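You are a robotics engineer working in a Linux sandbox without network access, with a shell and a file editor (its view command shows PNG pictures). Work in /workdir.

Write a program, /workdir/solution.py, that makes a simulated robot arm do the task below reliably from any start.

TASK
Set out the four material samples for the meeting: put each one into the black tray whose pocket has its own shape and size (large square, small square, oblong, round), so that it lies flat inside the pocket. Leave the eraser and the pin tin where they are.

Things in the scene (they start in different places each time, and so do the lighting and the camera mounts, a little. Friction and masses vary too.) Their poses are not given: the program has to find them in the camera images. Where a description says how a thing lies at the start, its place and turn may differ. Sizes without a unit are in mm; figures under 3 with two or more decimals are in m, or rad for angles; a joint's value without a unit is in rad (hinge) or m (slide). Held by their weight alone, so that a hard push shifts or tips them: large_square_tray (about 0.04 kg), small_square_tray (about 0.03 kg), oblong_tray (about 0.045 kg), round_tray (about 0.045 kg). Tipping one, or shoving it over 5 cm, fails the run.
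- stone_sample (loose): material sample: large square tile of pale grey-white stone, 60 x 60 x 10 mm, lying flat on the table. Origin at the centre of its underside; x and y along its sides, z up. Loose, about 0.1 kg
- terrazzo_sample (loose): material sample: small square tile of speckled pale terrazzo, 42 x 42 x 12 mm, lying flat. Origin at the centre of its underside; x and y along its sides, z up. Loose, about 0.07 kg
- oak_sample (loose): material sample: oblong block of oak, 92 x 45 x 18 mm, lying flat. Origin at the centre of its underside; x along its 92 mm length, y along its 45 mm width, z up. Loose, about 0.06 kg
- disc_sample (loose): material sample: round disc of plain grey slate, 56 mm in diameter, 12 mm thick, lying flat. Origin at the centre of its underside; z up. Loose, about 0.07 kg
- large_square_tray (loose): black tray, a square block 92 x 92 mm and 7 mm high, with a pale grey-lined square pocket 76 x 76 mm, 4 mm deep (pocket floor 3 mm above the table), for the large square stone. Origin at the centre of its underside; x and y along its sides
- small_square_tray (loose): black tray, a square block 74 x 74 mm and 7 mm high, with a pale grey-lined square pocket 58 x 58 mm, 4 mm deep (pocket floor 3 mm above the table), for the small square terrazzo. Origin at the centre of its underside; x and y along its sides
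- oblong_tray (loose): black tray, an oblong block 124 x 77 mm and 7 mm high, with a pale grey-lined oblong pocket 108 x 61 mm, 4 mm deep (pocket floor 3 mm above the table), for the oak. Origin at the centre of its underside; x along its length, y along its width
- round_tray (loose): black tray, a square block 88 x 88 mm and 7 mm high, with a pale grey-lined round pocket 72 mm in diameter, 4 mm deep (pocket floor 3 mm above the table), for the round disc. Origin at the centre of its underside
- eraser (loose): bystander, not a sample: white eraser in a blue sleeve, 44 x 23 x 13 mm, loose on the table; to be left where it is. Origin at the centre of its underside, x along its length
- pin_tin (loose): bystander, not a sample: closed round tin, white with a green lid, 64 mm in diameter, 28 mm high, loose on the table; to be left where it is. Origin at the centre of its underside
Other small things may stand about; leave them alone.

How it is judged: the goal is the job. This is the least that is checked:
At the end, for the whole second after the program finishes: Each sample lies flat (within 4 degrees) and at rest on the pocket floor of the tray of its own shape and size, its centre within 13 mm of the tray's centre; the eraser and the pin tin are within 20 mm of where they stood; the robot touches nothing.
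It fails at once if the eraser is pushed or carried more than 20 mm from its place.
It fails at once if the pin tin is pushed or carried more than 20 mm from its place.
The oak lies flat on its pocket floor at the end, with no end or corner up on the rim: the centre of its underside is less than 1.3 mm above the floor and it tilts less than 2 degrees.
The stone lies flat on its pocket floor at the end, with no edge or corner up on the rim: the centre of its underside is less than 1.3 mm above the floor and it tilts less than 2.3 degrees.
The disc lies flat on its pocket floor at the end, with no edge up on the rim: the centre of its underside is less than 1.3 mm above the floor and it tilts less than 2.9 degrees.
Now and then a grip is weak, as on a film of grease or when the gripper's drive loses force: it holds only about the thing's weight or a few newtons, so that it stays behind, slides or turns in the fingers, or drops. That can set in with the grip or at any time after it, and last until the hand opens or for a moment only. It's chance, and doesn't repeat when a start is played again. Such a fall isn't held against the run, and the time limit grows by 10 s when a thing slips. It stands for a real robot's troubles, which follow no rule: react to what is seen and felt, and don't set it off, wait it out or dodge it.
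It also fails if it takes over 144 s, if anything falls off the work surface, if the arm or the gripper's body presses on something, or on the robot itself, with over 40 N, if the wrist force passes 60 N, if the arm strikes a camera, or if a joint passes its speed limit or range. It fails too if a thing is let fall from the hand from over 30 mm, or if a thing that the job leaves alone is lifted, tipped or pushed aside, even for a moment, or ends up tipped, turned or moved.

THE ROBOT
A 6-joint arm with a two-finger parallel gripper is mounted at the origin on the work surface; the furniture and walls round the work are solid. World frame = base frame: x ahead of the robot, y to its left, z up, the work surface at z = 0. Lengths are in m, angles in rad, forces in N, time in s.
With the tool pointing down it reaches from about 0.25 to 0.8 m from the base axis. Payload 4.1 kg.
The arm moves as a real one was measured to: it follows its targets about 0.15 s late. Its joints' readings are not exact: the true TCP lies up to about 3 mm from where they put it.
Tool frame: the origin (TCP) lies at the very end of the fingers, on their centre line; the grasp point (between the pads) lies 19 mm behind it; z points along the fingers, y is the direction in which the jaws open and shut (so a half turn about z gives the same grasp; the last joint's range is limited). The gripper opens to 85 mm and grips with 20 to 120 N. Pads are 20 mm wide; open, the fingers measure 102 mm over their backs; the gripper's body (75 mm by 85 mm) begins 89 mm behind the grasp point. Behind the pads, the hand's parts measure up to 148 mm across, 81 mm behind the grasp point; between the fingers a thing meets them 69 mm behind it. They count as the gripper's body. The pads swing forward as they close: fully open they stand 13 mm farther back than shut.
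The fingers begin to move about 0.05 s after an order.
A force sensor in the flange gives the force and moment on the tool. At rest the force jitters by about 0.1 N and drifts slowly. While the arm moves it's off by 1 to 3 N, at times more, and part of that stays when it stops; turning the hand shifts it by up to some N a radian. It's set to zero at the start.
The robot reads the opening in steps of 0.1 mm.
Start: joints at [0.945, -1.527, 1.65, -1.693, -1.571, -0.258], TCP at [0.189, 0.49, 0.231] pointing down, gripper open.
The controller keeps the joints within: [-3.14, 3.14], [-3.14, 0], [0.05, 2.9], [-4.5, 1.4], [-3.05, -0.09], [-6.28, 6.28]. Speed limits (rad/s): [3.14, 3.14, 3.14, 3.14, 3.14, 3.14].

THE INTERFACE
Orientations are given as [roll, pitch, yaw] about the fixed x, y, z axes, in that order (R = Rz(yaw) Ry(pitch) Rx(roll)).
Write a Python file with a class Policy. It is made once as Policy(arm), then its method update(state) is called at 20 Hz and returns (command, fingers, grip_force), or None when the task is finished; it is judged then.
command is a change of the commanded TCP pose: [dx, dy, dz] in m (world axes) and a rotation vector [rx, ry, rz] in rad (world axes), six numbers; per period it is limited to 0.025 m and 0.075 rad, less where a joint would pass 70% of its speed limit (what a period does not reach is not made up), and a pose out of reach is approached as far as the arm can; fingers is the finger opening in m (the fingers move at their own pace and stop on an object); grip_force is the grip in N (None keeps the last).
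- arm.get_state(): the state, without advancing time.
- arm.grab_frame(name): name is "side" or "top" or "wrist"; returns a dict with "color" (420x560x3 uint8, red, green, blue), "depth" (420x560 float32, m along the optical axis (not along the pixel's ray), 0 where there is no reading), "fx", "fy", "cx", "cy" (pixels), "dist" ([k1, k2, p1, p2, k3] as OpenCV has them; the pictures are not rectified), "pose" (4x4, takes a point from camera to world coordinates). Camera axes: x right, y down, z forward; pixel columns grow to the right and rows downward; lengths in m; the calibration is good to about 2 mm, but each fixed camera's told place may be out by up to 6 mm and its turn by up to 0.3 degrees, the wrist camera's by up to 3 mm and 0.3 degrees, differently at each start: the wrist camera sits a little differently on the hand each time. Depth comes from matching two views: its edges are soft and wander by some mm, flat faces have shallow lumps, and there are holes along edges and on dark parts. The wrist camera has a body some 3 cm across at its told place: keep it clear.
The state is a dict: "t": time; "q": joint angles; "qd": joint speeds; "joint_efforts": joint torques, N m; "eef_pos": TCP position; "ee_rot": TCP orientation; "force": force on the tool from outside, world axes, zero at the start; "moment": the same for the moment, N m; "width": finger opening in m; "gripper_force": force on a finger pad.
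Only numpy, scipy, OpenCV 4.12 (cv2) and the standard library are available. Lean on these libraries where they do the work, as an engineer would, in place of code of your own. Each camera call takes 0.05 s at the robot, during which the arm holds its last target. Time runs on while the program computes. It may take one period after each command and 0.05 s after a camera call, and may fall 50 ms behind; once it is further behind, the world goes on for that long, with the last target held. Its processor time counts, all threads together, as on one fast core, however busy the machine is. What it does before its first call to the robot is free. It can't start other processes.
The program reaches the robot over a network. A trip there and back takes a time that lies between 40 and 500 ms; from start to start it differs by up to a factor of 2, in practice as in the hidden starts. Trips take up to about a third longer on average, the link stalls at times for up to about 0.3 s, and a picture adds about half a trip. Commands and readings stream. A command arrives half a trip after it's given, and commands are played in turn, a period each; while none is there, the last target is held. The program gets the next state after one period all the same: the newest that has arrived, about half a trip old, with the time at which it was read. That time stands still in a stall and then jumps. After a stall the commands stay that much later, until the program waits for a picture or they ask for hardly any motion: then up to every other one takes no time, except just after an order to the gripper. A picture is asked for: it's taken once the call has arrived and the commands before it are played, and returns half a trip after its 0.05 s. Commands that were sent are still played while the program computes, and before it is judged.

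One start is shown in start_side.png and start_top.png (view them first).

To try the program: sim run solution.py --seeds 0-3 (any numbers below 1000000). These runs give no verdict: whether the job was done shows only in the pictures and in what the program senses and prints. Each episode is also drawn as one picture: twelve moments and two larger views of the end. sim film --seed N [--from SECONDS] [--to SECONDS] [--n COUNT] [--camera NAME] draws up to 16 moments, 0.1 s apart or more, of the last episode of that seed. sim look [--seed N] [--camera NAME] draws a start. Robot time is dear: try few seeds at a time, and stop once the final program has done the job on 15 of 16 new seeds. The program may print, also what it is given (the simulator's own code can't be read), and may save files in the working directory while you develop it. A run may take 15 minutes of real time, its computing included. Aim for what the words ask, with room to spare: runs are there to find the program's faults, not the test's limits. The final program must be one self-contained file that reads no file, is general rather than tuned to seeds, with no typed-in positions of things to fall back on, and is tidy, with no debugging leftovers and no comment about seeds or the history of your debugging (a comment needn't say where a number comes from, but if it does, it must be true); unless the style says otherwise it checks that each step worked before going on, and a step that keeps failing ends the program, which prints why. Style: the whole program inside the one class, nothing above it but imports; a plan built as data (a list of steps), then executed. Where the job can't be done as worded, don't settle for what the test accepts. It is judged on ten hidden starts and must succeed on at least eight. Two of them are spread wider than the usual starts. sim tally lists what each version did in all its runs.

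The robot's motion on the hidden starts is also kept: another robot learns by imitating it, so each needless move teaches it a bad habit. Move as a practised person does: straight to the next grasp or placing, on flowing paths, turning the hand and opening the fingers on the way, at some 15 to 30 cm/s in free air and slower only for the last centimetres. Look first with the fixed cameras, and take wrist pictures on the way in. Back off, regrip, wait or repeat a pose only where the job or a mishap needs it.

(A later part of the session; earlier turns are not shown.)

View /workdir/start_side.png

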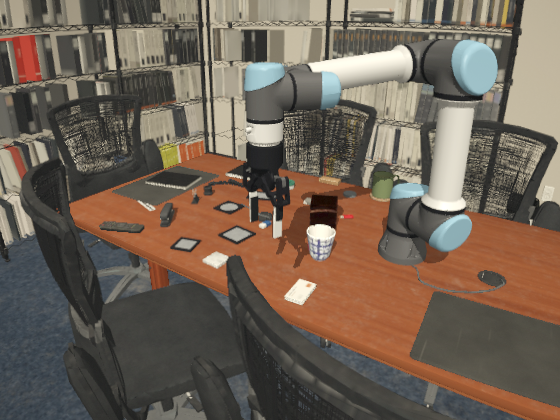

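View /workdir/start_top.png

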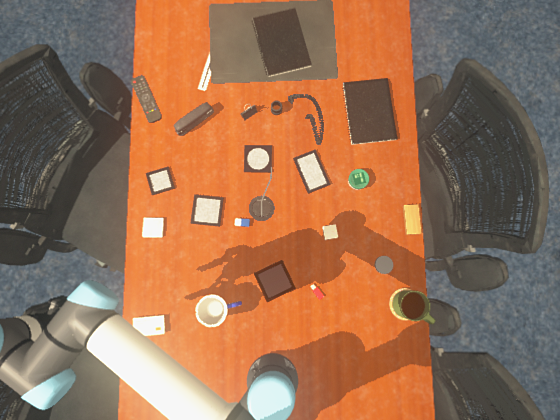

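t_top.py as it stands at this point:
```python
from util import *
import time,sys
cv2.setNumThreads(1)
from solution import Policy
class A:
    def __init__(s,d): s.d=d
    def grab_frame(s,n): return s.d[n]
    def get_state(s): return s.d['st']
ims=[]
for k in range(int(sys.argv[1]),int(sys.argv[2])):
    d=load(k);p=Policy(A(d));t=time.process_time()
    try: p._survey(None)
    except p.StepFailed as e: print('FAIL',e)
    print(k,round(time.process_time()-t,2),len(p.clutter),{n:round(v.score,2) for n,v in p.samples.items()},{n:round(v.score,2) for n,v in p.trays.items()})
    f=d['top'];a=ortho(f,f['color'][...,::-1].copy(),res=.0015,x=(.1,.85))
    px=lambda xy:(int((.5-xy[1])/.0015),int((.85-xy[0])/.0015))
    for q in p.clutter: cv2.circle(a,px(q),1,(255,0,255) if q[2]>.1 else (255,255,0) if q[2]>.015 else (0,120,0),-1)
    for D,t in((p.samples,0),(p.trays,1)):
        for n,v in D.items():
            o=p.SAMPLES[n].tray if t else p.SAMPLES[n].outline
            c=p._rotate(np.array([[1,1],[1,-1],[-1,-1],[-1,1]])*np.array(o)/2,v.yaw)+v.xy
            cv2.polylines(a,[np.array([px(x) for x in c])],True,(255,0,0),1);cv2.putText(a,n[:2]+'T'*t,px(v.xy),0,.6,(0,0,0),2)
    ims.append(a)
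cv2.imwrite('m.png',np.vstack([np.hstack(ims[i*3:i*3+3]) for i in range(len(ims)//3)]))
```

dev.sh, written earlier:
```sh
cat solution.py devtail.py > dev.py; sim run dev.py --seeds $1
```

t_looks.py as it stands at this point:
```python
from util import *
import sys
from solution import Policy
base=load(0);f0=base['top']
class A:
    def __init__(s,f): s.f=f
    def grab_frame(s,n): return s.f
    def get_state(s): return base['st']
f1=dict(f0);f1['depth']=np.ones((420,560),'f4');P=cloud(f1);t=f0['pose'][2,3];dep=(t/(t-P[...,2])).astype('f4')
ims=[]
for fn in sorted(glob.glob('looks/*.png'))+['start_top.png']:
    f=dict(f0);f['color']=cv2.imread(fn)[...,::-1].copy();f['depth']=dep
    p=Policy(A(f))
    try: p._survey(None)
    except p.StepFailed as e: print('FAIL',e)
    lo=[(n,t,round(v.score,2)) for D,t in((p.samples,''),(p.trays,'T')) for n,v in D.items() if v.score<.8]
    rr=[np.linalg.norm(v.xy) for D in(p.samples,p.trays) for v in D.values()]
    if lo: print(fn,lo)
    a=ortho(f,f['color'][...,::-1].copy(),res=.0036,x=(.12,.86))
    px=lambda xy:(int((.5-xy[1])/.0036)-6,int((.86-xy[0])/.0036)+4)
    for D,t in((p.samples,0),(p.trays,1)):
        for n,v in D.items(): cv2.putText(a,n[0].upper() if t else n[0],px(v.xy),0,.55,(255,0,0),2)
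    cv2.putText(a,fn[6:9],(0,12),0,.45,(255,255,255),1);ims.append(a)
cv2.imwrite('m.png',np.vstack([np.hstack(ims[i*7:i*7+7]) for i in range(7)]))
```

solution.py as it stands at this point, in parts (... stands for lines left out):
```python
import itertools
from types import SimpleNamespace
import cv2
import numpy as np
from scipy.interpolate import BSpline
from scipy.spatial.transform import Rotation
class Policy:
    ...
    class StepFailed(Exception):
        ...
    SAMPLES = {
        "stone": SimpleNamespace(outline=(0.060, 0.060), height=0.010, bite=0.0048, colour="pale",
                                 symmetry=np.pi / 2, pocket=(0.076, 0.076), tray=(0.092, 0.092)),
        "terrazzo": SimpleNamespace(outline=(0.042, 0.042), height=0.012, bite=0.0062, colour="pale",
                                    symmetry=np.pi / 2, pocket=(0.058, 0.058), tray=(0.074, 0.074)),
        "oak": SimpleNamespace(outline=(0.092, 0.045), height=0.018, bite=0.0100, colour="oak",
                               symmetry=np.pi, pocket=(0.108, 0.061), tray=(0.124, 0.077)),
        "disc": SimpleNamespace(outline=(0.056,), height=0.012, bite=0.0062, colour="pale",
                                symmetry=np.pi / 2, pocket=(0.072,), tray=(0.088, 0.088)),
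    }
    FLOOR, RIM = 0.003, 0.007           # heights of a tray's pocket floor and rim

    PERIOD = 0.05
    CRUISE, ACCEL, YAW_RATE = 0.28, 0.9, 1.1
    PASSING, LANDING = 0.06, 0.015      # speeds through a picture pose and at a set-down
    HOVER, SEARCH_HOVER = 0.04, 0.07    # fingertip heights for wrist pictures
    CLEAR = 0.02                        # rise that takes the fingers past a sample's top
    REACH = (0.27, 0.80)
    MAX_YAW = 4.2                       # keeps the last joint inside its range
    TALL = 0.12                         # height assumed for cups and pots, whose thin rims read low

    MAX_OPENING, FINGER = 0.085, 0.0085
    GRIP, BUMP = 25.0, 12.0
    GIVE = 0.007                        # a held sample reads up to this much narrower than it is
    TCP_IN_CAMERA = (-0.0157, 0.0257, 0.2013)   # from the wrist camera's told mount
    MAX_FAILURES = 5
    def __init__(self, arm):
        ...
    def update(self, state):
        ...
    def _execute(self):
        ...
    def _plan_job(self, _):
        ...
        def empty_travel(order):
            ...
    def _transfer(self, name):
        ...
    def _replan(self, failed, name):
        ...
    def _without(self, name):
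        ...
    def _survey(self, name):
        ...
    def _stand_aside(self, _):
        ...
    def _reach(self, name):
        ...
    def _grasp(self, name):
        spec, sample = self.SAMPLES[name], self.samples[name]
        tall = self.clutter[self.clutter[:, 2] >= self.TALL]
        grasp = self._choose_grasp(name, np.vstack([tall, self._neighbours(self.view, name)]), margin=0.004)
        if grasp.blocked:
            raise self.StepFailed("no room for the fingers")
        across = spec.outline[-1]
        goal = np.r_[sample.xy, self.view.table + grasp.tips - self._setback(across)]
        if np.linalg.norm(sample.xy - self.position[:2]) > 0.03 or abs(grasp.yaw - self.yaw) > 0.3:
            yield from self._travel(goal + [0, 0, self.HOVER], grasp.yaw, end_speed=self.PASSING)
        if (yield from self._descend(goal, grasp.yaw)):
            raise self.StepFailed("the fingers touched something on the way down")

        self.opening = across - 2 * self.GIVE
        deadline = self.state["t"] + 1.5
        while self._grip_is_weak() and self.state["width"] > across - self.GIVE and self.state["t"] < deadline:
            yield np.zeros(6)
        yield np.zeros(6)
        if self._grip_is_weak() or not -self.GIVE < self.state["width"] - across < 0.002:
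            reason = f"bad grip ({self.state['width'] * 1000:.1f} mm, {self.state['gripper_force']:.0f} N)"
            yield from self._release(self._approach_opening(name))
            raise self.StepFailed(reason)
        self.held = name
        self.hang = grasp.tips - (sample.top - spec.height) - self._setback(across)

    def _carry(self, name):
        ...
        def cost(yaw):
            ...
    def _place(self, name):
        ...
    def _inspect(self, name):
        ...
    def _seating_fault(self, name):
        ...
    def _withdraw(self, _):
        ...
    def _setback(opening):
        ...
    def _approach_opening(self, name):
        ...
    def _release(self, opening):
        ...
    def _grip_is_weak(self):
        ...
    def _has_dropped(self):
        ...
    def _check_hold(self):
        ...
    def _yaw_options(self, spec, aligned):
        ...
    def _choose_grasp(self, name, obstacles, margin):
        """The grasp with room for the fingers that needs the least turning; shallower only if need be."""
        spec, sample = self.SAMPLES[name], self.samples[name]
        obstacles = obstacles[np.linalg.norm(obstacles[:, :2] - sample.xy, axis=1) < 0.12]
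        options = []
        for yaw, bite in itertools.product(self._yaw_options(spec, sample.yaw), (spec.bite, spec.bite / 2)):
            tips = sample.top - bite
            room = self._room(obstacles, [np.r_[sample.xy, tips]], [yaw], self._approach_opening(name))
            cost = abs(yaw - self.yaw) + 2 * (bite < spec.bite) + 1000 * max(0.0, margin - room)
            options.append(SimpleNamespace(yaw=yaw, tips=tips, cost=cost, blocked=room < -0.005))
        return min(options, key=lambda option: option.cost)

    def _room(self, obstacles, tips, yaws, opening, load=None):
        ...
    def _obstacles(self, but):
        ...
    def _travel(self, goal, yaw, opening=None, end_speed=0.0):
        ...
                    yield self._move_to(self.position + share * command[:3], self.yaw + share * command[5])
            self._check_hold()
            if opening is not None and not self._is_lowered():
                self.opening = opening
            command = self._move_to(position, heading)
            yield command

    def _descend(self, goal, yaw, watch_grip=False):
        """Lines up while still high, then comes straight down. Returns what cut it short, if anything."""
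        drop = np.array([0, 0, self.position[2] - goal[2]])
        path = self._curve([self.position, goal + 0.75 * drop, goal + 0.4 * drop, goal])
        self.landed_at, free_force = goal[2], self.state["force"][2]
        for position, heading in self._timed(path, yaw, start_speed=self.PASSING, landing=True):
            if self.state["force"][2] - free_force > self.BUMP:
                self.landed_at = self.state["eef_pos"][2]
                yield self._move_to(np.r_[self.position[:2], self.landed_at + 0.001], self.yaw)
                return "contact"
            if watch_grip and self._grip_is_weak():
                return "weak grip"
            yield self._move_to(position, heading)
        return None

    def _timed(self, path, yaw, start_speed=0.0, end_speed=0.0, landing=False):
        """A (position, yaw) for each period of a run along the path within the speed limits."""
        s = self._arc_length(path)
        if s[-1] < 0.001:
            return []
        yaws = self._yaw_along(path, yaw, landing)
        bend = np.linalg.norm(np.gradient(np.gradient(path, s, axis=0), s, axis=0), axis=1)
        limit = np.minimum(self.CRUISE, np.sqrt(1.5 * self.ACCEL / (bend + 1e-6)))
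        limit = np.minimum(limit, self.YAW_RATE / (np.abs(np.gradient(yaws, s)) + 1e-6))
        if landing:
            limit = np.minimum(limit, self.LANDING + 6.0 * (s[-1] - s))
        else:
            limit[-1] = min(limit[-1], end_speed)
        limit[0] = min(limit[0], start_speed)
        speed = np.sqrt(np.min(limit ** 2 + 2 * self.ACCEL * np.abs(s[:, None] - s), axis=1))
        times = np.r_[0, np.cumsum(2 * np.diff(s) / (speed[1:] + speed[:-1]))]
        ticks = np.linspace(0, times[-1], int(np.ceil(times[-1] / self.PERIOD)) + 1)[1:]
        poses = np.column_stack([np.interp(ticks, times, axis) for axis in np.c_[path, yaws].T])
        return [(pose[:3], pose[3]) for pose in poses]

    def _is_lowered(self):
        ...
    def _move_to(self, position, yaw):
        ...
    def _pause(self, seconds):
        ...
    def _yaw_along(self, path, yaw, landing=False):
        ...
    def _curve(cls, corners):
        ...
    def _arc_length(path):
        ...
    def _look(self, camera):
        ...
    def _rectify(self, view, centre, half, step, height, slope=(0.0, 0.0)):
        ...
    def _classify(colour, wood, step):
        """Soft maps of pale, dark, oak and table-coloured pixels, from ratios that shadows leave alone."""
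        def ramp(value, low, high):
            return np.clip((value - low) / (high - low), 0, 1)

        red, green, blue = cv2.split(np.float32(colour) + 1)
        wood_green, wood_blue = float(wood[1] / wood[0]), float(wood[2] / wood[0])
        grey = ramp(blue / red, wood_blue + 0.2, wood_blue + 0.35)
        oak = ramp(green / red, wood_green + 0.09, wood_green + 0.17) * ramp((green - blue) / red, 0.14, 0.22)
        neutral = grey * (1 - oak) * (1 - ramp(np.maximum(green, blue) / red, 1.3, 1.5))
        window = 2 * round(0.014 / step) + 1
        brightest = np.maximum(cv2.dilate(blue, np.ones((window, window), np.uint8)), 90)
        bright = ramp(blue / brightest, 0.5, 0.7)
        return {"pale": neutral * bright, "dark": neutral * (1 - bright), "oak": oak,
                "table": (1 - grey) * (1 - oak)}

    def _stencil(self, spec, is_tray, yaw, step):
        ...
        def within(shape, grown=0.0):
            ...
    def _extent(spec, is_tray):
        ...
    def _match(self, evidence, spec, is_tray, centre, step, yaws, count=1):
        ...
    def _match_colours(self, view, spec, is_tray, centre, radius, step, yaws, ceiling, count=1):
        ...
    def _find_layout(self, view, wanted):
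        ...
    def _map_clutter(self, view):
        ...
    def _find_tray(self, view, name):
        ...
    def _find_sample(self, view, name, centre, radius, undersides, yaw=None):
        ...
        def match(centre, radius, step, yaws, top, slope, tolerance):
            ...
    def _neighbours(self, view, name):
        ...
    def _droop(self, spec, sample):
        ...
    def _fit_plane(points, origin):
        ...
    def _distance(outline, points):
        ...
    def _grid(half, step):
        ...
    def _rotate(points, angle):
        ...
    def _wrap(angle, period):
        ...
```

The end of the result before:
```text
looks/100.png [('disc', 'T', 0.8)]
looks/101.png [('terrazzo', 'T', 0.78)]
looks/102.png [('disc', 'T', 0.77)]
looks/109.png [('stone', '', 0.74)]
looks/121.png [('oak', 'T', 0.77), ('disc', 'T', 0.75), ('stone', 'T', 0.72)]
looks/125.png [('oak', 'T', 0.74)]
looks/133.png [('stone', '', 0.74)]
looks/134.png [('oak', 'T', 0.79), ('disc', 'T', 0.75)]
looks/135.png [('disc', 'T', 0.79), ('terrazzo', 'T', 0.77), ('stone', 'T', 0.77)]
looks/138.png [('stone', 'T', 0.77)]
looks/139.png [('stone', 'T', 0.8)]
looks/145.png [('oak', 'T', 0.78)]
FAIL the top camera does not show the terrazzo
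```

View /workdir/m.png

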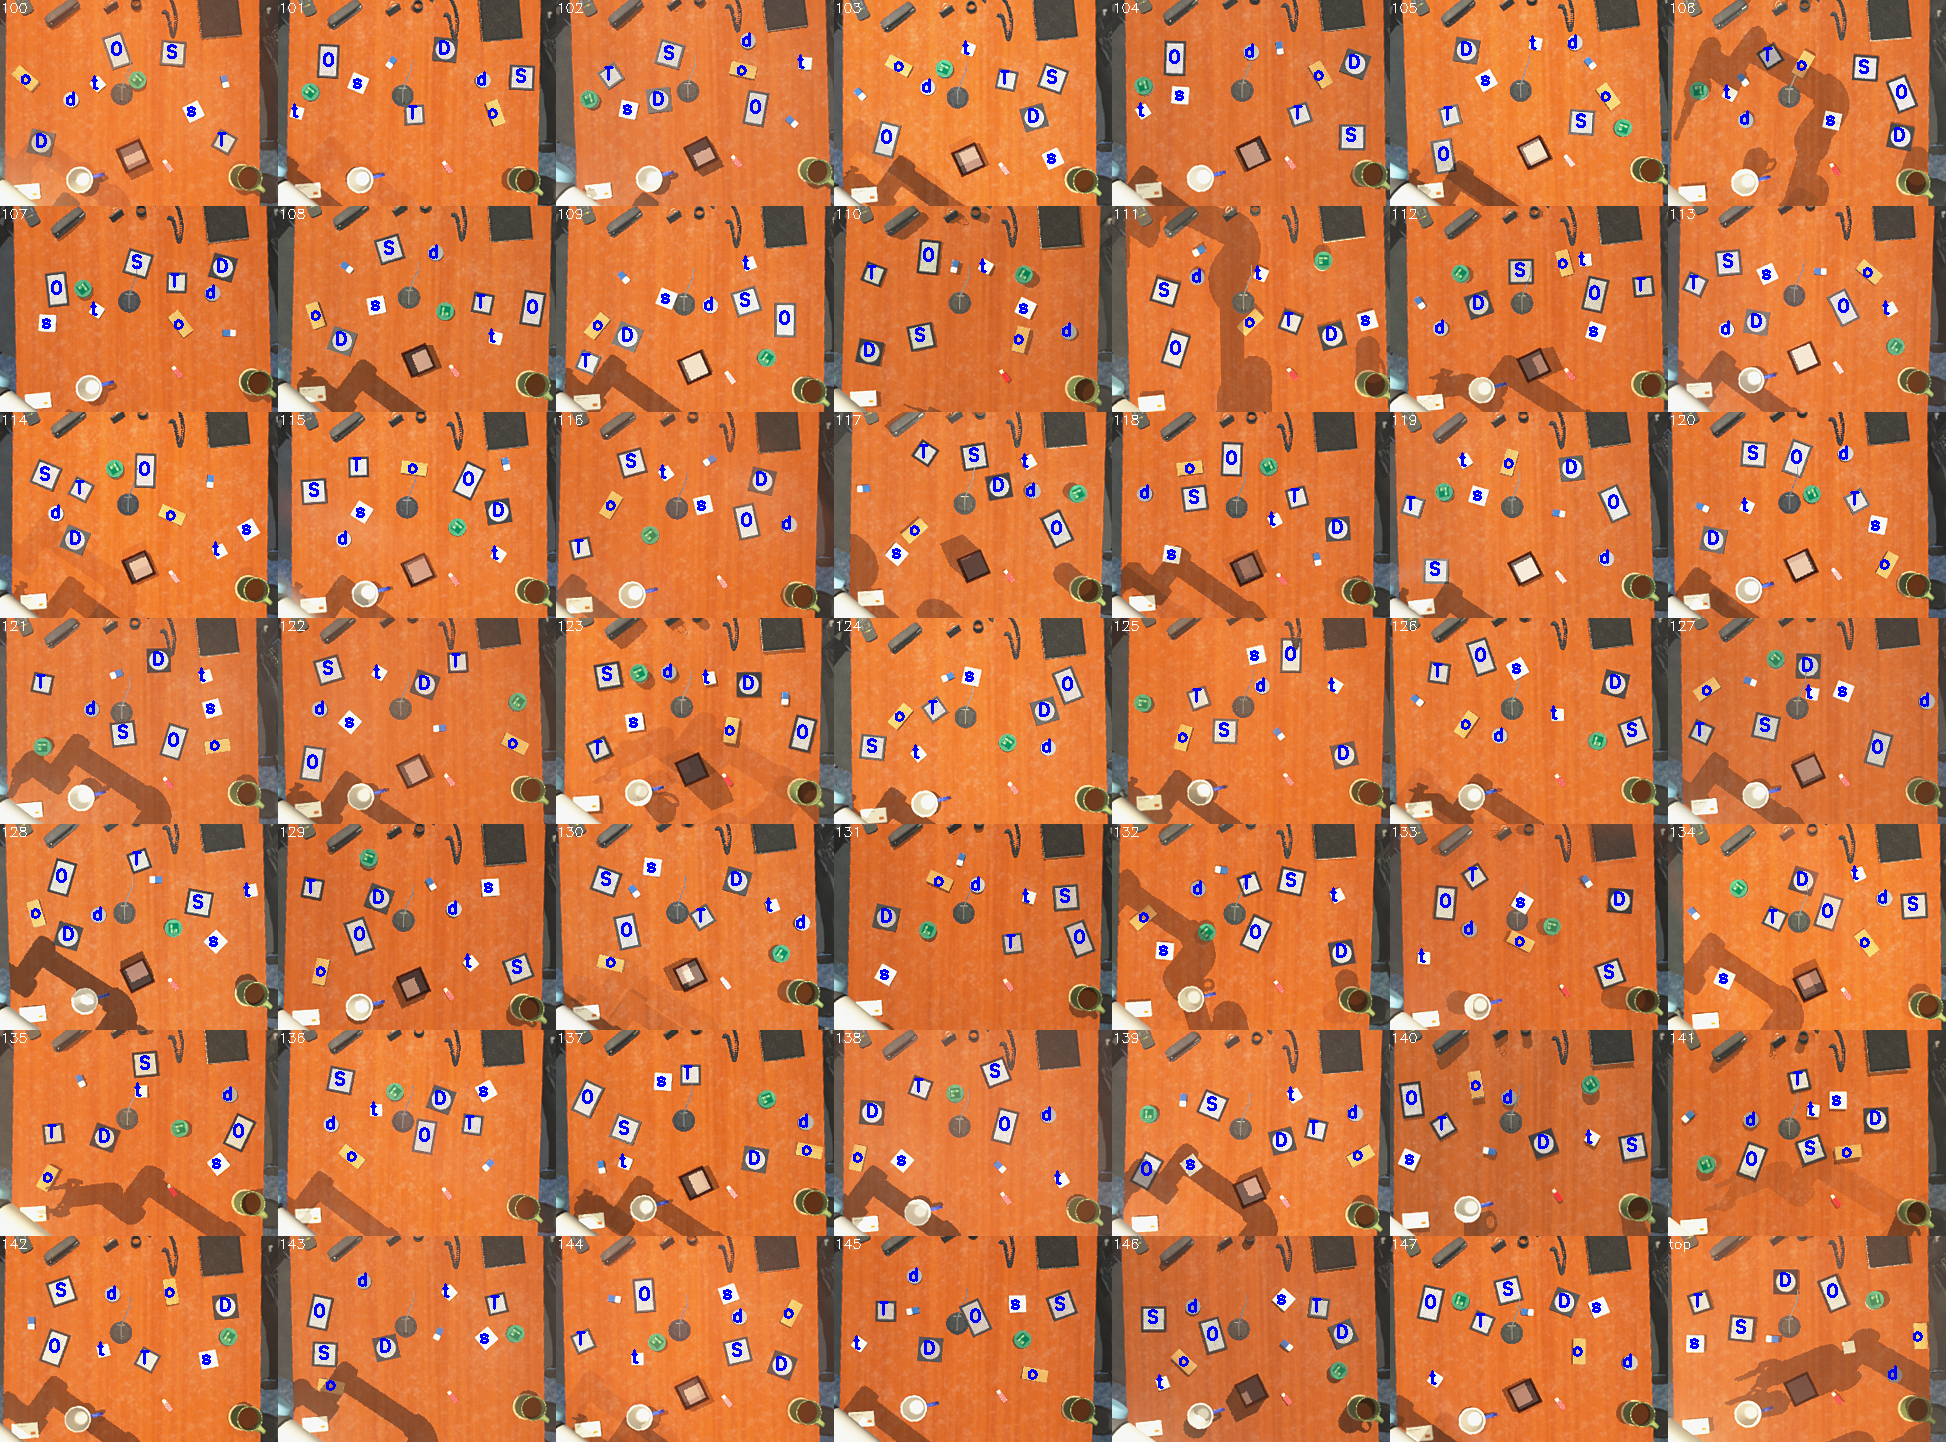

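```bash
cd /workdir; cat > t_col.py <<'E'
exec(open('t_looks.py').read().split('ims=[]')[0])
np.set_printoptions(precision=2,suppress=True,linewidth=200)
S={}
print(cv2.imread('start_top.png')[232,330][::-1])
for fn in sorted(glob.glob('looks/*.png')):
    f=dict(f0);f['color']=cv2.imread(fn)[...,::-1].copy();f['depth']=dep
    p=Policy(A(f));p._survey(None);v=p._look('top')
    S.setdefault('wood',[]).append(v.wood[None])
    for n,q in p.samples.items(): S.setdefault(n,[]).append(p._rectify(v,q.xy,.012,.003,.01)[0].reshape(-1,3))
    for n,q in p.trays.items(): S.setdefault('pocket',[]).append(p._rectify(v,q.xy,.018,.003,.003)[0].reshape(-1,3))
for n,c in S.items():
    c=np.vstack(c).astype(float);q=[.2,2,50,98,99.8]
    print(n,'G/R',np.percentile(c[:,1]/c[:,0],q),'B/R',np.percentile(c[:,2]/c[:,0],q),'G-B',np.percentile((c[:,1]-c[:,2])/c[:,0],q),'B',np.percentile(c[:,2],q))
E
python3 t_col.py
```

```text
[235 220 180]
wood G/R [0.5  0.5  0.53 0.55 0.56] B/R [0.21 0.21 0.24 0.27 0.28] G-B [0.26 0.26 0.29 0.32 0.32] B [46.09 46.94 54.   62.06 62.91]
oak G/R [0.69 0.72 0.83 0.9  0.94] B/R [0.38 0.4  0.46 0.52 0.57] G-B [0.27 0.28 0.37 0.41 0.42] B [ 73.  76. 113. 130. 140.]
disc G/R [0.92 0.93 0.98 1.02 1.03] B/R [0.8  0.81 0.91 0.97 0.98] G-B [0.02 0.03 0.08 0.13 0.14] B [145.   148.   185.   229.26 234.  ]
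stone G/R [0.95 0.96 1.   1.   1.  ] B/R [0.84 0.87 1.   1.   1.  ] G-B [-0.    0.    0.    0.09  0.12] B [189. 204. 247. 247. 248.]
terrazzo G/R [0.97 0.99 1.   1.01 1.02] B/R [0.87 0.92 0.99 1.01 1.02] G-B [-0.01 -0.    0.01  0.07  0.1 ] B [211.   228.74 244.   250.   253.  ]
pocket G/R [0.92 0.93 0.97 1.   1.  ] B/R [0.78 0.81 0.92 0.98 0.98] G-B [0.   0.01 0.05 0.13 0.15] B [143. 177. 215. 234. 238.]
```

```bash
cd /workdir; python3 - <<'E'
s=open('solution.py').read()
def rep(a,b):
    global s
    assert s.count(a)==1,(a,s.count(a)); s=s.replace(a,b)
rep('''        oak = ramp(green / red, wood_green + 0.09, wood_green + 0.17) * ramp((green - blue) / red, 0.14, 0.22)
''','''        yellow = ramp((green - blue) / red, 0.14, 0.22) * (1 - ramp(blue / red, 0.58, 0.7))
        oak = yellow * ramp(green / red, wood_green + 0.09, wood_green + 0.17)
''')
rep('''        if grasp.blocked:
            raise self.StepFailed("no room for the fingers")
''','')
rep("self._descend(goal, grasp.yaw)):","self._descend(goal, grasp.yaw, creep=0.015 if grasp.cramped else 0.0)):")
rep("blocked=room < -0.005","cramped=room < -0.002")
rep('''watch_grip=False):
        """Lines up while still high, then comes straight down. Returns what cut it short, if anything."""''',
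'''creep=0.0, watch_grip=False):
        """Lines up while still high, then comes straight down. Returns what cut it short, if anything.

        The last `creep` metres are covered slowly enough to stop at a touch despite the lag.
        """''')
rep("start_speed=self.PASSING, landing=True)","start_speed=self.PASSING, landing=True, creep=creep)")
rep("end_speed=0.0, landing=False):","end_speed=0.0, landing=False, creep=0.0):")
rep("self.LANDING + 6.0 * (s[-1] - s))","(self.CREEP if creep else self.LANDING) + 6.0 * (s[-1] - s - creep).clip(0))")
rep("PASSING, LANDING = 0.06, 0.015      # speeds through a picture pose and at a set-down","PASSING, LANDING, CREEP = 0.06, 0.015, 0.0025   # speeds: through a picture pose, at a set-down, by feel")
open('solution.py','w').write(s)
E
python3 t_looks.py; python3 t_top.py 0 12 | cut -c1-200;  sh dev.sh 5-5 | grep -v '^  *tray';  sh dev.sh 8-8 | grep -v '^  *tray'
```

```text
looks/100.png [('disc', 'T', 0.8)]
looks/101.png [('terrazzo', 'T', 0.78)]
looks/102.png [('disc', 'T', 0.77)]
looks/109.png [('stone', '', 0.75)]
looks/121.png [('oak', 'T', 0.77), ('disc', 'T', 0.75), ('stone', 'T', 0.72)]
looks/125.png [('oak', 'T', 0.74)]
looks/133.png [('stone', '', 0.74)]
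looks/134.png [('oak', 'T', 0.79), ('disc', 'T', 0.75)]
looks/135.png [('terrazzo', 'T', 0.8), ('stone', 'T', 0.79)]
looks/138.png [('stone', 'T', 0.77)]
looks/139.png [('stone', 'T', 0.8)]
looks/145.png [('oak', 'T', 0.78)]
0 0.48 3495 {'disc': 0.97, 'oak': 0.95, 'stone': 0.9, 'terrazzo': 0.9} {'disc': 0.92, 'oak': 0.9, 'stone': 0.9, 'terrazzo': 0.88}
1 0.47 3473 {'oak': 0.97, 'disc': 0.95, 'stone': 0.9, 'terrazzo': 0.87} {'terrazzo': 0.9, 'oak': 0.9, 'stone': 0.89, 'disc': 0.84}
2 0.48 3753 {'disc': 0.96, 'oak': 0.95, 'terrazzo': 0.91, 'stone': 0.9} {'oak': 0.91, 'terrazzo': 0.91, 'disc': 0.9, 'stone': 0.88}
3 0.48 3370 {'oak': 0.98, 'disc': 0.95, 'terrazzo': 0.92, 'stone': 0.91} {'disc': 0.89, 'terrazzo': 0.87, 'oak': 0.87, 'stone': 0.87}
4 0.49 3840 {'oak': 0.98, 'disc': 0.96, 'terrazzo': 0.91, 'stone': 0.82} {'stone': 0.9, 'terrazzo': 0.89, 'oak': 0.89, 'disc': 0.87}
5 0.48 3781 {'oak': 0.98, 'disc': 0.95, 'stone': 0.92, 'terrazzo': 0.9} {'oak': 0.9, 'stone': 0.9, 'disc': 0.89, 'terrazzo': 0.88}
6 0.48 3731 {'oak': 0.97, 'disc': 0.96, 'stone': 0.93, 'terrazzo': 0.87} {'stone': 0.91, 'terrazzo': 0.88, 'disc': 0.87, 'oak': 0.83}
7 0.47 3681 {'oak': 0.97, 'disc': 0.96, 'stone': 0.93, 'terrazzo': 0.93} {'stone': 0.92, 'terrazzo': 0.9, 'disc': 0.89, 'oak': 0.89}
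8 0.47 3745 {'oak': 0.99, 'disc': 0.94, 'stone': 0.92, 'terrazzo': 0.89} {'terrazzo': 0.9, 'oak': 0.9, 'stone': 0.89, 'disc': 0.89}
9 0.48 3726 {'oak': 0.96, 'disc': 0.93, 'stone': 0.92, 'terrazzo': 0.86} {'terrazzo': 0.93, 'oak': 0.92, 'disc': 0.9, 'stone': 0.9}
10 0.47 3554 {'oak': 0.98, 'disc': 0.97, 'terrazzo': 0.9, 'stone': 0.88} {'oak': 0.92, 'terrazzo': 0.92, 'stone': 0.91, 'disc': 0.91}
11 0.47 3630 {'oak': 0.97, 'disc': 0.96, 'terrazzo': 0.92, 'stone': 0.91} {'terrazzo': 0.9, 'disc': 0.89, 'stone': 0.86, 'oak': 0.86}
seed 5: ran (27.77 s, 0.97 s of it while the program computed)
  peaks (forces smoothed over 0.04 s; joint_speed as a share of its limit): {'wrist_N': 12.21, 'joint_speed': 0.27}
  printed:
     2.6 oak sc 0.91 d [4. 2.] under -0.2 tilt 0.1 table 1.8 handz 64.7 w 66.9 at [0.3  0.34]
     6.8 oak sc 0.74 d [ 1. -3.] under 50.6 tilt 0.2 table 2.2 handz 58.6 w 43.2 at [ 0.64 -0.14]
     8.0 oak sc 0.88 d [-1.  2.] under 2.8 tilt 0.1 table 1.9 handz 11.7 w 57.0 at [ 0.65 -0.15]
     10.3 terrazzo sc 0.87 d [ 4. -6.] under -0.1 tilt 0.4 table 1.8 handz 59.7 w 64.1 at [ 0.32 -0.32]
     13.1 terrazzo sc 0.71 d [-1. -2.] under 51.5 tilt 0.1 table 2.1 handz 57.8 w 40.0 at [ 0.54 -0.27]
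     14.4 terrazzo sc 0.87 d [0. 1.] under 2.8 tilt 0.1 table 1.8 handz 9.8 w 54.0 at [ 0.56 -0.27]
     16.2 stone sc 0.92 d [ 6. -1.] under -0.1 tilt 0.1 table 2.3 handz 53.0 w 82.0 at [ 0.69 -0.03]
     19.3 stone sc 0.77 d [ 1. -3.] under 52.5 tilt 0.1 table 1.7 handz 53.9 w 57.8 at [0.44 0.16]
     20.5 stone sc 0.89 d [0. 1.] under 2.8 tilt 0.0 table 1.4 handz 5.1 w 72.0 at [0.43 0.17]
     22.1 disc sc 0.89 d [5. 2.] under -0.2 tilt 0.3 table 2.2 handz 54.7 w 77.9 at [0.62 0.23]
     24.6 disc sc 0.76 d [2. 0.] under 48.6 tilt 0.2 table 2.3 handz 52.0 w 53.8 at [0.69 0.11]
     25.8 disc sc 0.89 d [-1. -1.] under 2.8 tilt 0.1 table 2.0 handz 7.0 w 68.0 at [0.7 0.1]
    All four samples are seated in their trays.
    key 287549 cpu [0.51, 0.06, 0.09, 0.11, 0.1, 0.07, 0.08, 0.05] drift [ -0.   -0.  -37.1]
    maxFz 26
seed 5 drawn, picture: /workdir/pics/film_27_5.png
1 run
seed 8: ran (28.35 s, 0.68 s of it while the program computed)
  peaks (forces smoothed over 0.04 s; joint_speed as a share of its limit): {'wrist_N': 14.28, 'joint_speed': 0.19}
  printed:
     4.2 terrazzo sc 0.88 d [3. 4.] under -0.0 tilt 0.6 table 1.0 handz 59.9 w 64.1 at [ 0.71 -0.03]
     7.4 terrazzo sc 0.73 d [ 1. -1.] under 53.2 tilt 0.4 table 0.7 handz 57.6 w 40.0 at [ 0.5  -0.32]
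     8.7 terrazzo sc 0.90 d [-1.  1.] under 3.0 tilt 0.2 table 0.9 handz 8.1 w 54.0 at [ 0.49 -0.33]
     9.9 stone sc 0.95 d [3. 1.] under -0.1 tilt 0.3 table 0.5 handz 48.4 w 82.0 at [ 0.38 -0.33]
     12.7 stone sc 0.79 d [0. 0.] under 52.1 tilt 0.1 table 0.6 handz 53.2 w 57.8 at [ 0.52 -0.19]
     14.1 stone sc 0.91 d [0. 0.] under 3.0 tilt 0.1 table 0.9 handz 4.6 w 72.0 at [ 0.53 -0.18]
     16.1 oak sc 0.87 d [3. 5.] under 0.0 tilt 0.1 table 0.9 handz 65.1 w 66.9 at [0.7  0.11]
     19.2 oak sc 0.77 d [0. 0.] under 53.4 tilt 0.2 table 0.9 handz 59.7 w 43.1 at [0.56 0.35]
     20.5 oak sc 0.92 d [0. 0.] under 3.1 tilt 0.1 table 1.1 handz 9.9 w 57.0 at [0.56 0.36]
     22.1 disc sc 0.92 d [1. 5.] under -0.0 tilt 0.2 table 0.6 handz 54.0 w 77.9 at [0.5  0.19]
     25.0 disc sc 0.78 d [0. 0.] under 53.4 tilt 0.1 table 0.3 handz 55.5 w 53.1 at [0.29 0.35]
     26.3 disc sc 0.87 d [0. 0.] under 3.0 tilt 0.1 table 0.6 handz 5.7 w 68.0 at [0.29 0.36]
    All four samples are seated in their trays.
    key 286421 cpu [0.5, 0.05, 0.07, 0.08, 0.09, 0.05] drift [  0.1   0.1 -36. ]
    maxFz 28
seed 8 drawn, picture: /workdir/pics/film_28_8.png
1 run
```

```bash
cd /workdir; cat > inj.py <<'E'

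_Q=Policy
class Policy(_Q):
    def __init__(s,arm):
        super().__init__(arm); s.order=[]; s.done=set(); s.kick=0; s.inplace=False
    def mode(s,n):
        if n not in s.order: s.order.append(n)
        return ['rim','mid','near','low'][(s.order.index(n)+s.key)%4]
    def _find_tray(s,v,n):
        f=super()._find_tray(v,n); s.inplace=n
        if s.mode(n)=='rim' and n not in s.done:
            s.done.add(n); print('INJECT rim',n); f.xy=f.xy+s._rotate(np.array([.013,.002]),s.yaw)
        return f
    def update(s,st):
        r=super().update(st); n=s.held
        if r is None: return r
        if n and n not in s.done:
            m=s.mode(n); d=np.linalg.norm(s.position[:2]-s.trays[n].xy); e=np.linalg.norm(s.position[:2]-s.samples[n].xy)
            if (m=='mid' and e>d) or (m=='near' and d<.025) or (m=='low' and s.inplace==n):
                s.done.add(n); s.kick=2; print('INJECT',m,n,round(st['t'],1))
        if s.kick:
            s.kick-=1; r=(r[0],st['width']+.006,r[2])
        return r
E
cat solution.py devtail.py inj.py > devi.py; sim run devi.py --seeds 10-13
```

```text
seed 10: ran (40.25 s, 1.2 s of it while the program computed)
  peaks (forces smoothed over 0.04 s; joint_speed as a share of its limit): {'wrist_N': 18.62, 'joint_speed': 0.26}
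  printed:
     3.4 oak sc 0.93 d [2. 3.] under 0.0 tilt 0.2 table -1.8 handz 66.2 w 66.9 at [0.62 0.23]
    INJECT mid oak 5.5
    6.4 s, oak: slipped out of the fingers
     7.8 oak sc 0.84 d [28. 57.] under 2.1 tilt 5.1 table -2.3 handz 79.5 w 66.9 at [0.53 0.07]
         tray sc 0.39 d [ 1. -1.] dyaw 0.0
     11.4 oak sc 0.77 d [2. 0.] under 52.4 tilt 4.3 table -2.2 handz 63.1 w 43.0 at [ 0.45 -0.08]
     12.7 oak sc 0.92 d [0. 0.] under 3.1 tilt 0.1 table -1.9 handz 16.2 w 57.0 at [ 0.44 -0.09]
     14.8 terrazzo sc 0.93 d [1. 2.] under -0.0 tilt 0.5 table -2.1 handz 59.9 w 64.1 at [0.54 0.12]
    INJECT near terrazzo 17.6
    18.2 s, terrazzo: slipped out of the fingers
     18.9 terrazzo sc 0.92 d [ 4. -5.] under 3.0 tilt 0.1 table -1.9 handz 64.3 w 64.1 at [ 0.53 -0.27]
     21.0 stone sc 0.96 d [ 2. -1.] under 0.0 tilt 0.1 table -1.7 handz 52.6 w 82.0 at [0.66 0.07]
         tray sc 0.45 d [-2.  0.] dyaw 0.0
     24.3 stone sc 0.79 d [-1.  0.] under 53.5 tilt 0.1 table -1.9 handz 53.4 w 57.9 at [0.49 0.36]
    INJECT low stone 23.9
    stone: weak grip while lowering, letting go early
     25.5 stone sc 0.87 d [9. 3.] under 3.1 tilt 0.1 table -1.5 handz 13.3 w 72.0 at [0.5  0.38]
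     27.2 disc sc 0.93 d [-1. -1.] under -0.0 tilt 0.3 table -2.2 handz 54.1 w 77.9 at [0.4 0.2]
         tray sc 0.36 d [ 1. -7.] dyaw 0.0
    INJECT rim disc
     31.5 disc sc 0.79 d [-1.  0.] under 52.4 tilt 0.3 table -1.9 handz 54.4 w 53.2 at [ 0.45 -0.39]
     32.9 disc sc 0.91 d [ 0. -1.] under 5.2 tilt 4.7 table -1.5 handz 5.7 w 68.0 at [ 0.45 -0.4 ]
    32.9 s, disc: not seated (2.2 mm up, tilted 4.6 deg, 1 mm off centre)
     34.9 disc sc 0.92 d [0. 0.] under 5.1 tilt 4.8 table -2.1 handz 88.8 w 77.9 at [ 0.45 -0.4 ]
         tray sc 0.42 d [  3. -12.] dyaw 0.0
     36.9 disc sc 0.79 d [-2.  0.] under 40.1 tilt 5.0 table -1.8 handz 41.7 w 53.2 at [ 0.45 -0.4 ]
     38.2 disc sc 0.92 d [0. 1.] under 3.1 tilt 0.2 table -1.5 handz 7.6 w 68.0 at [ 0.45 -0.41]
    All four samples are seated in their trays.
    key 300161 cpu [0.53, 0.07, 0.26, 0.09, 0.13, 0.08, 0.05, 0.06] drift [ -0.1   0.2 -45.7]
    maxFz 35
seed 11: ran (48.29 s, 1.51 s of it while the program computed)
  peaks (forces smoothed over 0.04 s; joint_speed as a share of its limit): {'wrist_N': 12.33, 'joint_speed': 0.48}
  printed:
     2.9 terrazzo sc 0.89 d [ 8. -1.] under -0.1 tilt 0.1 table 0.1 handz 60.1 w 64.1 at [0.42 0.19]
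         tray sc 0.46 d [ 9. -1.] dyaw 0.0
     7.0 terrazzo sc 0.74 d [3. 0.] under 51.4 tilt 0.4 table 0.7 handz 56.9 w 40.0 at [ 0.61 -0.33]
    INJECT low terrazzo 6.6
    terrazzo: weak grip while lowering, letting go early
     8.3 terrazzo sc 0.82 d [ 9. -5.] under 3.0 tilt 0.1 table 0.8 handz 20.3 w 54.0 at [ 0.62 -0.35]
     9.7 disc sc 0.90 d [10.  1.] under -0.0 tilt 0.2 table 0.4 handz 54.1 w 77.9 at [ 0.49 -0.32]
         tray sc 0.58 d [9. 1.] dyaw 0.0
    INJECT rim disc
     12.5 disc sc 0.78 d [ 3. -1.] under 53.2 tilt 0.2 table 0.5 handz 55.9 w 53.1 at [ 0.6  -0.11]
     13.8 disc sc 0.88 d [0. 0.] under 5.2 tilt 5.1 table 0.5 handz 6.4 w 68.0 at [ 0.61 -0.08]
    13.8 s, disc: not seated (2.2 mm up, tilted 5.1 deg, 0 mm off centre)
     15.6 disc sc 0.90 d [ 0. -1.] under 5.1 tilt 4.7 table 0.5 handz 80.1 w 77.9 at [ 0.61 -0.08]
         tray sc 0.41 d [ -1. -14.] dyaw 1.0
     17.6 disc sc 0.78 d [ 3. -1.] under 40.9 tilt 4.9 table 0.5 handz 43.6 w 53.1 at [ 0.61 -0.08]
     19.0 disc sc 0.88 d [0. 1.] under 3.0 tilt 0.1 table 0.5 handz 8.6 w 68.0 at [ 0.61 -0.09]
     20.7 oak sc 0.92 d [9. 2.] under -0.0 tilt 0.1 table 0.2 handz 64.2 w 66.9 at [ 0.43 -0.18]
    INJECT mid oak 22.8
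    23.4 s, oak: slipped out of the fingers
     24.3 oak none
    24.3 s, oak: not in the wrist picture
     30.1 oak sc 0.86 d [8. 2.] under 1.5 tilt 4.0 table 0.3 handz 84.2 w 66.9 at [ 0.5  -0.01]
         tray sc 0.38 d [9. 4.] dyaw 1.0
     33.0 oak sc 0.77 d [1. 2.] under 49.6 tilt 4.0 table 0.3 handz 56.5 w 43.4 at [0.52 0.12]
     34.3 oak sc 0.90 d [-1.  0.] under 2.9 tilt 0.1 table 0.3 handz 12.0 w 57.0 at [0.53 0.14]
     37.3 stone sc 0.95 d [8. 4.] under -0.1 tilt 0.1 table 0.2 handz 51.7 w 82.0 at [ 0.35 -0.39]
    INJECT near stone 41.0
    41.7 s, stone: slipped out of the fingers
     42.4 stone sc 0.94 d [ -8. -19.] under 6.9 tilt 0.1 table 0.7 handz 63.6 w 82.0 at [0.61 0.23]
         tray sc 0.35 d [9. 6.] dyaw 0.0
     44.9 stone sc 0.80 d [-1.  2.] under 45.0 tilt 0.3 table 0.7 handz 46.4 w 57.9 at [0.62 0.25]
     46.3 stone sc 0.91 d [0. 0.] under 3.0 tilt 0.1 table 0.7 handz 5.0 w 72.0 at [0.63 0.26]
    All four samples are seated in their trays.
    key 288467 cpu [0.52, 0.05, 0.07, 0.06, 0.06, 0.25, 0.07, 0.25, 0.09, 0.09, 0.14, 0.07] drift [ -0.1  -0.  -38.2]
    maxFz 24
seed 12: ran (44.64 s, 1.48 s of it while the program computed)
  peaks (forces smoothed over 0.04 s; joint_speed as a share of its limit): {'wrist_N': 13.76, 'joint_speed': 0.34}
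  printed:
     3.0 terrazzo sc 0.90 d [ 0. -2.] under -0.0 tilt 0.4 table 2.3 handz 61.8 w 64.1 at [0.4 0.2]
    4.7 s, terrazzo: slipped out of the fingers
     5.5 terrazzo sc 0.91 d [-2.  6.] under -0.0 tilt 0.3 table 2.3 handz 75.3 w 64.1 at [0.4 0.2]
         tray sc 0.50 d [ 4. -5.] dyaw 1.0
     9.4 terrazzo sc 0.73 d [ 1. -2.] under 51.8 tilt 0.3 table 2.6 handz 57.4 w 40.0 at [ 0.48 -0.25]
    INJECT low terrazzo 9.0
    terrazzo: weak grip while lowering, letting go early
     10.4 terrazzo sc 0.86 d [12. -5.] under 3.0 tilt 0.1 table 2.7 handz 19.7 w 54.0 at [ 0.5  -0.27]
     12.3 oak sc 0.92 d [ 3. -2.] under -0.1 tilt 0.2 table 2.9 handz 65.3 w 66.9 at [ 0.68 -0.04]
         tray sc 0.34 d [ 0. -1.] dyaw 1.0
    INJECT rim oak
     15.7 oak sc 0.76 d [ 1. -1.] under 52.2 tilt 0.0 table 2.9 handz 59.3 w 43.1 at [0.6  0.32]
     17.1 oak sc 0.90 d [0. 1.] under 5.1 tilt 2.6 table 3.1 handz 10.7 w 57.0 at [0.6  0.34]
    17.1 s, oak: not seated (2.1 mm up, tilted 2.6 deg, 1 mm off centre)
     19.2 oak sc 0.93 d [0. 0.] under 5.1 tilt 2.6 table 3.0 handz 88.6 w 66.9 at [0.6  0.34]
         tray sc 0.28 d [-12.  -5.] dyaw 0.0
     21.5 oak sc 0.77 d [ 0. -1.] under 41.3 tilt 2.6 table 3.0 handz 48.6 w 43.2 at [0.6  0.34]
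     22.8 oak sc 0.91 d [0. 1.] under 3.0 tilt 0.1 table 3.1 handz 13.0 w 57.0 at [0.59 0.33]
     24.2 disc sc 0.93 d [ 3. -2.] under -0.0 tilt 0.4 table 2.6 handz 52.5 w 77.9 at [0.52 0.21]
    INJECT mid disc 26.0
    26.8 s, disc: slipped out of the fingers
     27.6 disc sc 0.77 d [-82.  29.] under 0.0 tilt 0.1 table 3.0 handz 62.8 w 77.9 at [0.61 0.17]
         tray sc 0.48 d [1. 0.] dyaw 0.0
     30.7 disc sc 0.78 d [ 0. -1.] under 45.7 tilt 0.2 table 2.9 handz 49.2 w 52.9 at [0.69 0.15]
     31.9 disc sc 0.90 d [-1.  0.] under 3.0 tilt 0.2 table 3.2 handz 7.1 w 68.0 at [0.7  0.14]
     33.9 stone sc 0.95 d [ 1. -2.] under -0.0 tilt 0.0 table 2.6 handz 52.8 w 82.0 at [0.45 0.3 ]
    INJECT near stone 37.5
    38.2 s, stone: slipped out of the fingers
     39.0 stone sc 0.93 d [ 9. 14.] under 7.0 tilt 0.1 table 2.4 handz 64.1 w 82.0 at [ 0.37 -0.28]
         tray sc 0.35 d [ 3. -5.] dyaw 0.0
     41.3 stone sc 0.79 d [ 1. -1.] under 44.9 tilt 0.3 table 2.5 handz 46.7 w 57.8 at [ 0.36 -0.29]
     42.6 stone sc 0.92 d [-1.  1.] under 2.9 tilt 0.1 table 2.5 handz 5.5 w 72.0 at [ 0.36 -0.3 ]
    All four samples are seated in their trays.
    key 292139 cpu [0.58, 0.12, 0.07, 0.09, 0.08, 0.25, 0.09, 0.06, 0.14, 0.08] drift [ -0.1   0.  -38. ]
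    maxFz 14
seed 13: ran (46.08 s, 1.38 s of it while the program computed)
  peaks (forces smoothed over 0.04 s; joint_speed as a share of its limit): {'wrist_N': 16.68, 'joint_speed': 0.48}
  printed:
     3.0 disc sc 0.92 d [-1.  3.] under -0.0 tilt 0.3 table 3.0 handz 57.6 w 77.9 at [0.58 0.38]
         tray sc 0.41 d [ 1. -3.] dyaw 1.0
    INJECT rim disc
     7.5 disc sc 0.79 d [ 3. -1.] under 46.4 tilt 0.3 table 3.0 handz 54.1 w 51.9 at [ 0.64 -0.27]
     8.8 disc sc 0.92 d [0. 0.] under 5.2 tilt 5.1 table 3.0 handz 11.5 w 68.0 at [ 0.64 -0.27]
    8.8 s, disc: not seated (2.2 mm up, tilted 5.1 deg, 0 mm off centre)
     9.7 disc sc 0.92 d [-1.  0.] under 5.2 tilt 4.9 table 3.0 handz 62.6 w 77.9 at [ 0.64 -0.27]
         tray sc 0.43 d [ -2. -12.] dyaw 0.0
     12.0 disc sc 0.79 d [2. 0.] under 40.9 tilt 4.7 table 3.0 handz 44.5 w 53.2 at [ 0.64 -0.27]
     13.2 disc sc 0.91 d [1. 0.] under 3.0 tilt 0.1 table 3.0 handz 9.5 w 68.0 at [ 0.64 -0.29]
     15.0 terrazzo sc 0.91 d [ 3. -2.] under 0.1 tilt 0.4 table 2.9 handz 58.0 w 64.1 at [ 0.53 -0.43]
    INJECT mid terrazzo 17.2
    17.9 s, terrazzo: slipped out of the fingers
     19.0 terrazzo sc 0.89 d [-16. -73.] under -0.0 tilt 0.7 table 2.8 handz 77.5 w 64.1 at [ 0.57 -0.2 ]
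         tray sc 0.57 d [-1.  0.] dyaw 1.0
     23.0 terrazzo sc 0.73 d [ 3. -1.] under 52.2 tilt 0.3 table 2.8 handz 58.1 w 40.0 at [0.62 0.06]
     24.3 terrazzo sc 0.89 d [-1.  0.] under 3.0 tilt 0.2 table 2.8 handz 9.6 w 54.0 at [0.62 0.07]
     25.9 stone sc 0.95 d [-1.  0.] under -0.0 tilt 0.2 table 2.6 handz 50.7 w 82.0 at [0.51 0.21]
    INJECT near stone 28.5
    29.2 s, stone: slipped out of the fingers
     30.0 stone sc 0.94 d [-6. 13.] under 5.1 tilt 4.4 table 3.1 handz 63.6 w 82.0 at [ 0.7  -0.09]
         tray sc 0.35 d [1. 1.] dyaw 0.0
     32.3 stone sc 0.79 d [3. 0.] under 43.2 tilt 4.3 table 3.1 handz 45.3 w 57.8 at [ 0.71 -0.1 ]
     33.6 stone sc 0.93 d [-1.  0.] under 2.9 tilt 0.1 table 3.1 handz 7.9 w 72.0 at [ 0.71 -0.1 ]
     35.1 oak sc 0.92 d [1. 2.] under -0.1 tilt 0.1 table 2.7 handz 61.9 w 66.9 at [ 0.56 -0.12]
         tray sc 0.37 d [-2. -1.] dyaw 0.0
     37.9 oak sc 0.77 d [1. 3.] under 50.8 tilt 0.2 table 2.6 handz 58.0 w 43.1 at [ 0.46 -0.27]
    INJECT low oak 37.4
    oak: weak grip while lowering, letting go early
     39.3 oak sc 0.88 d [ 9. -8.] under 5.0 tilt 2.6 table 2.6 handz 25.8 w 57.0 at [ 0.46 -0.29]
    39.3 s, oak: not seated (2.0 mm up, tilted 2.6 deg, 12 mm off centre)
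     40.3 oak sc 0.92 d [0. 0.] under 5.0 tilt 2.6 table 2.6 handz 69.2 w 66.9 at [ 0.46 -0.29]
         tray sc 0.38 d [0. 0.] dyaw 0.0
     42.8 oak sc 0.77 d [1. 3.] under 43.1 tilt 2.7 table 2.6 handz 50.5 w 43.2 at [ 0.46 -0.28]
     44.0 oak sc 0.91 d [ 0. -1.] under 2.9 tilt 0.1 table 2.6 handz 13.2 w 57.0 at [ 0.46 -0.28]
    All four samples are seated in their trays.
    key 311308 cpu [0.52, 0.06, 0.05, 0.13, 0.1, 0.06, 0.15, 0.08, 0.08, 0.25, 0.09] drift [ -0.1   0.1 -43.4]
    maxFz 24
seed 10 drawn, picture: /workdir/pics/film_32_10.png
seed 11 drawn, picture: /workdir/pics/film_32_11.png
seed 12 drawn, picture: /workdir/pics/film_32_12.png
seed 13 drawn, picture: /workdir/pics/film_32_13.png
4 run
```

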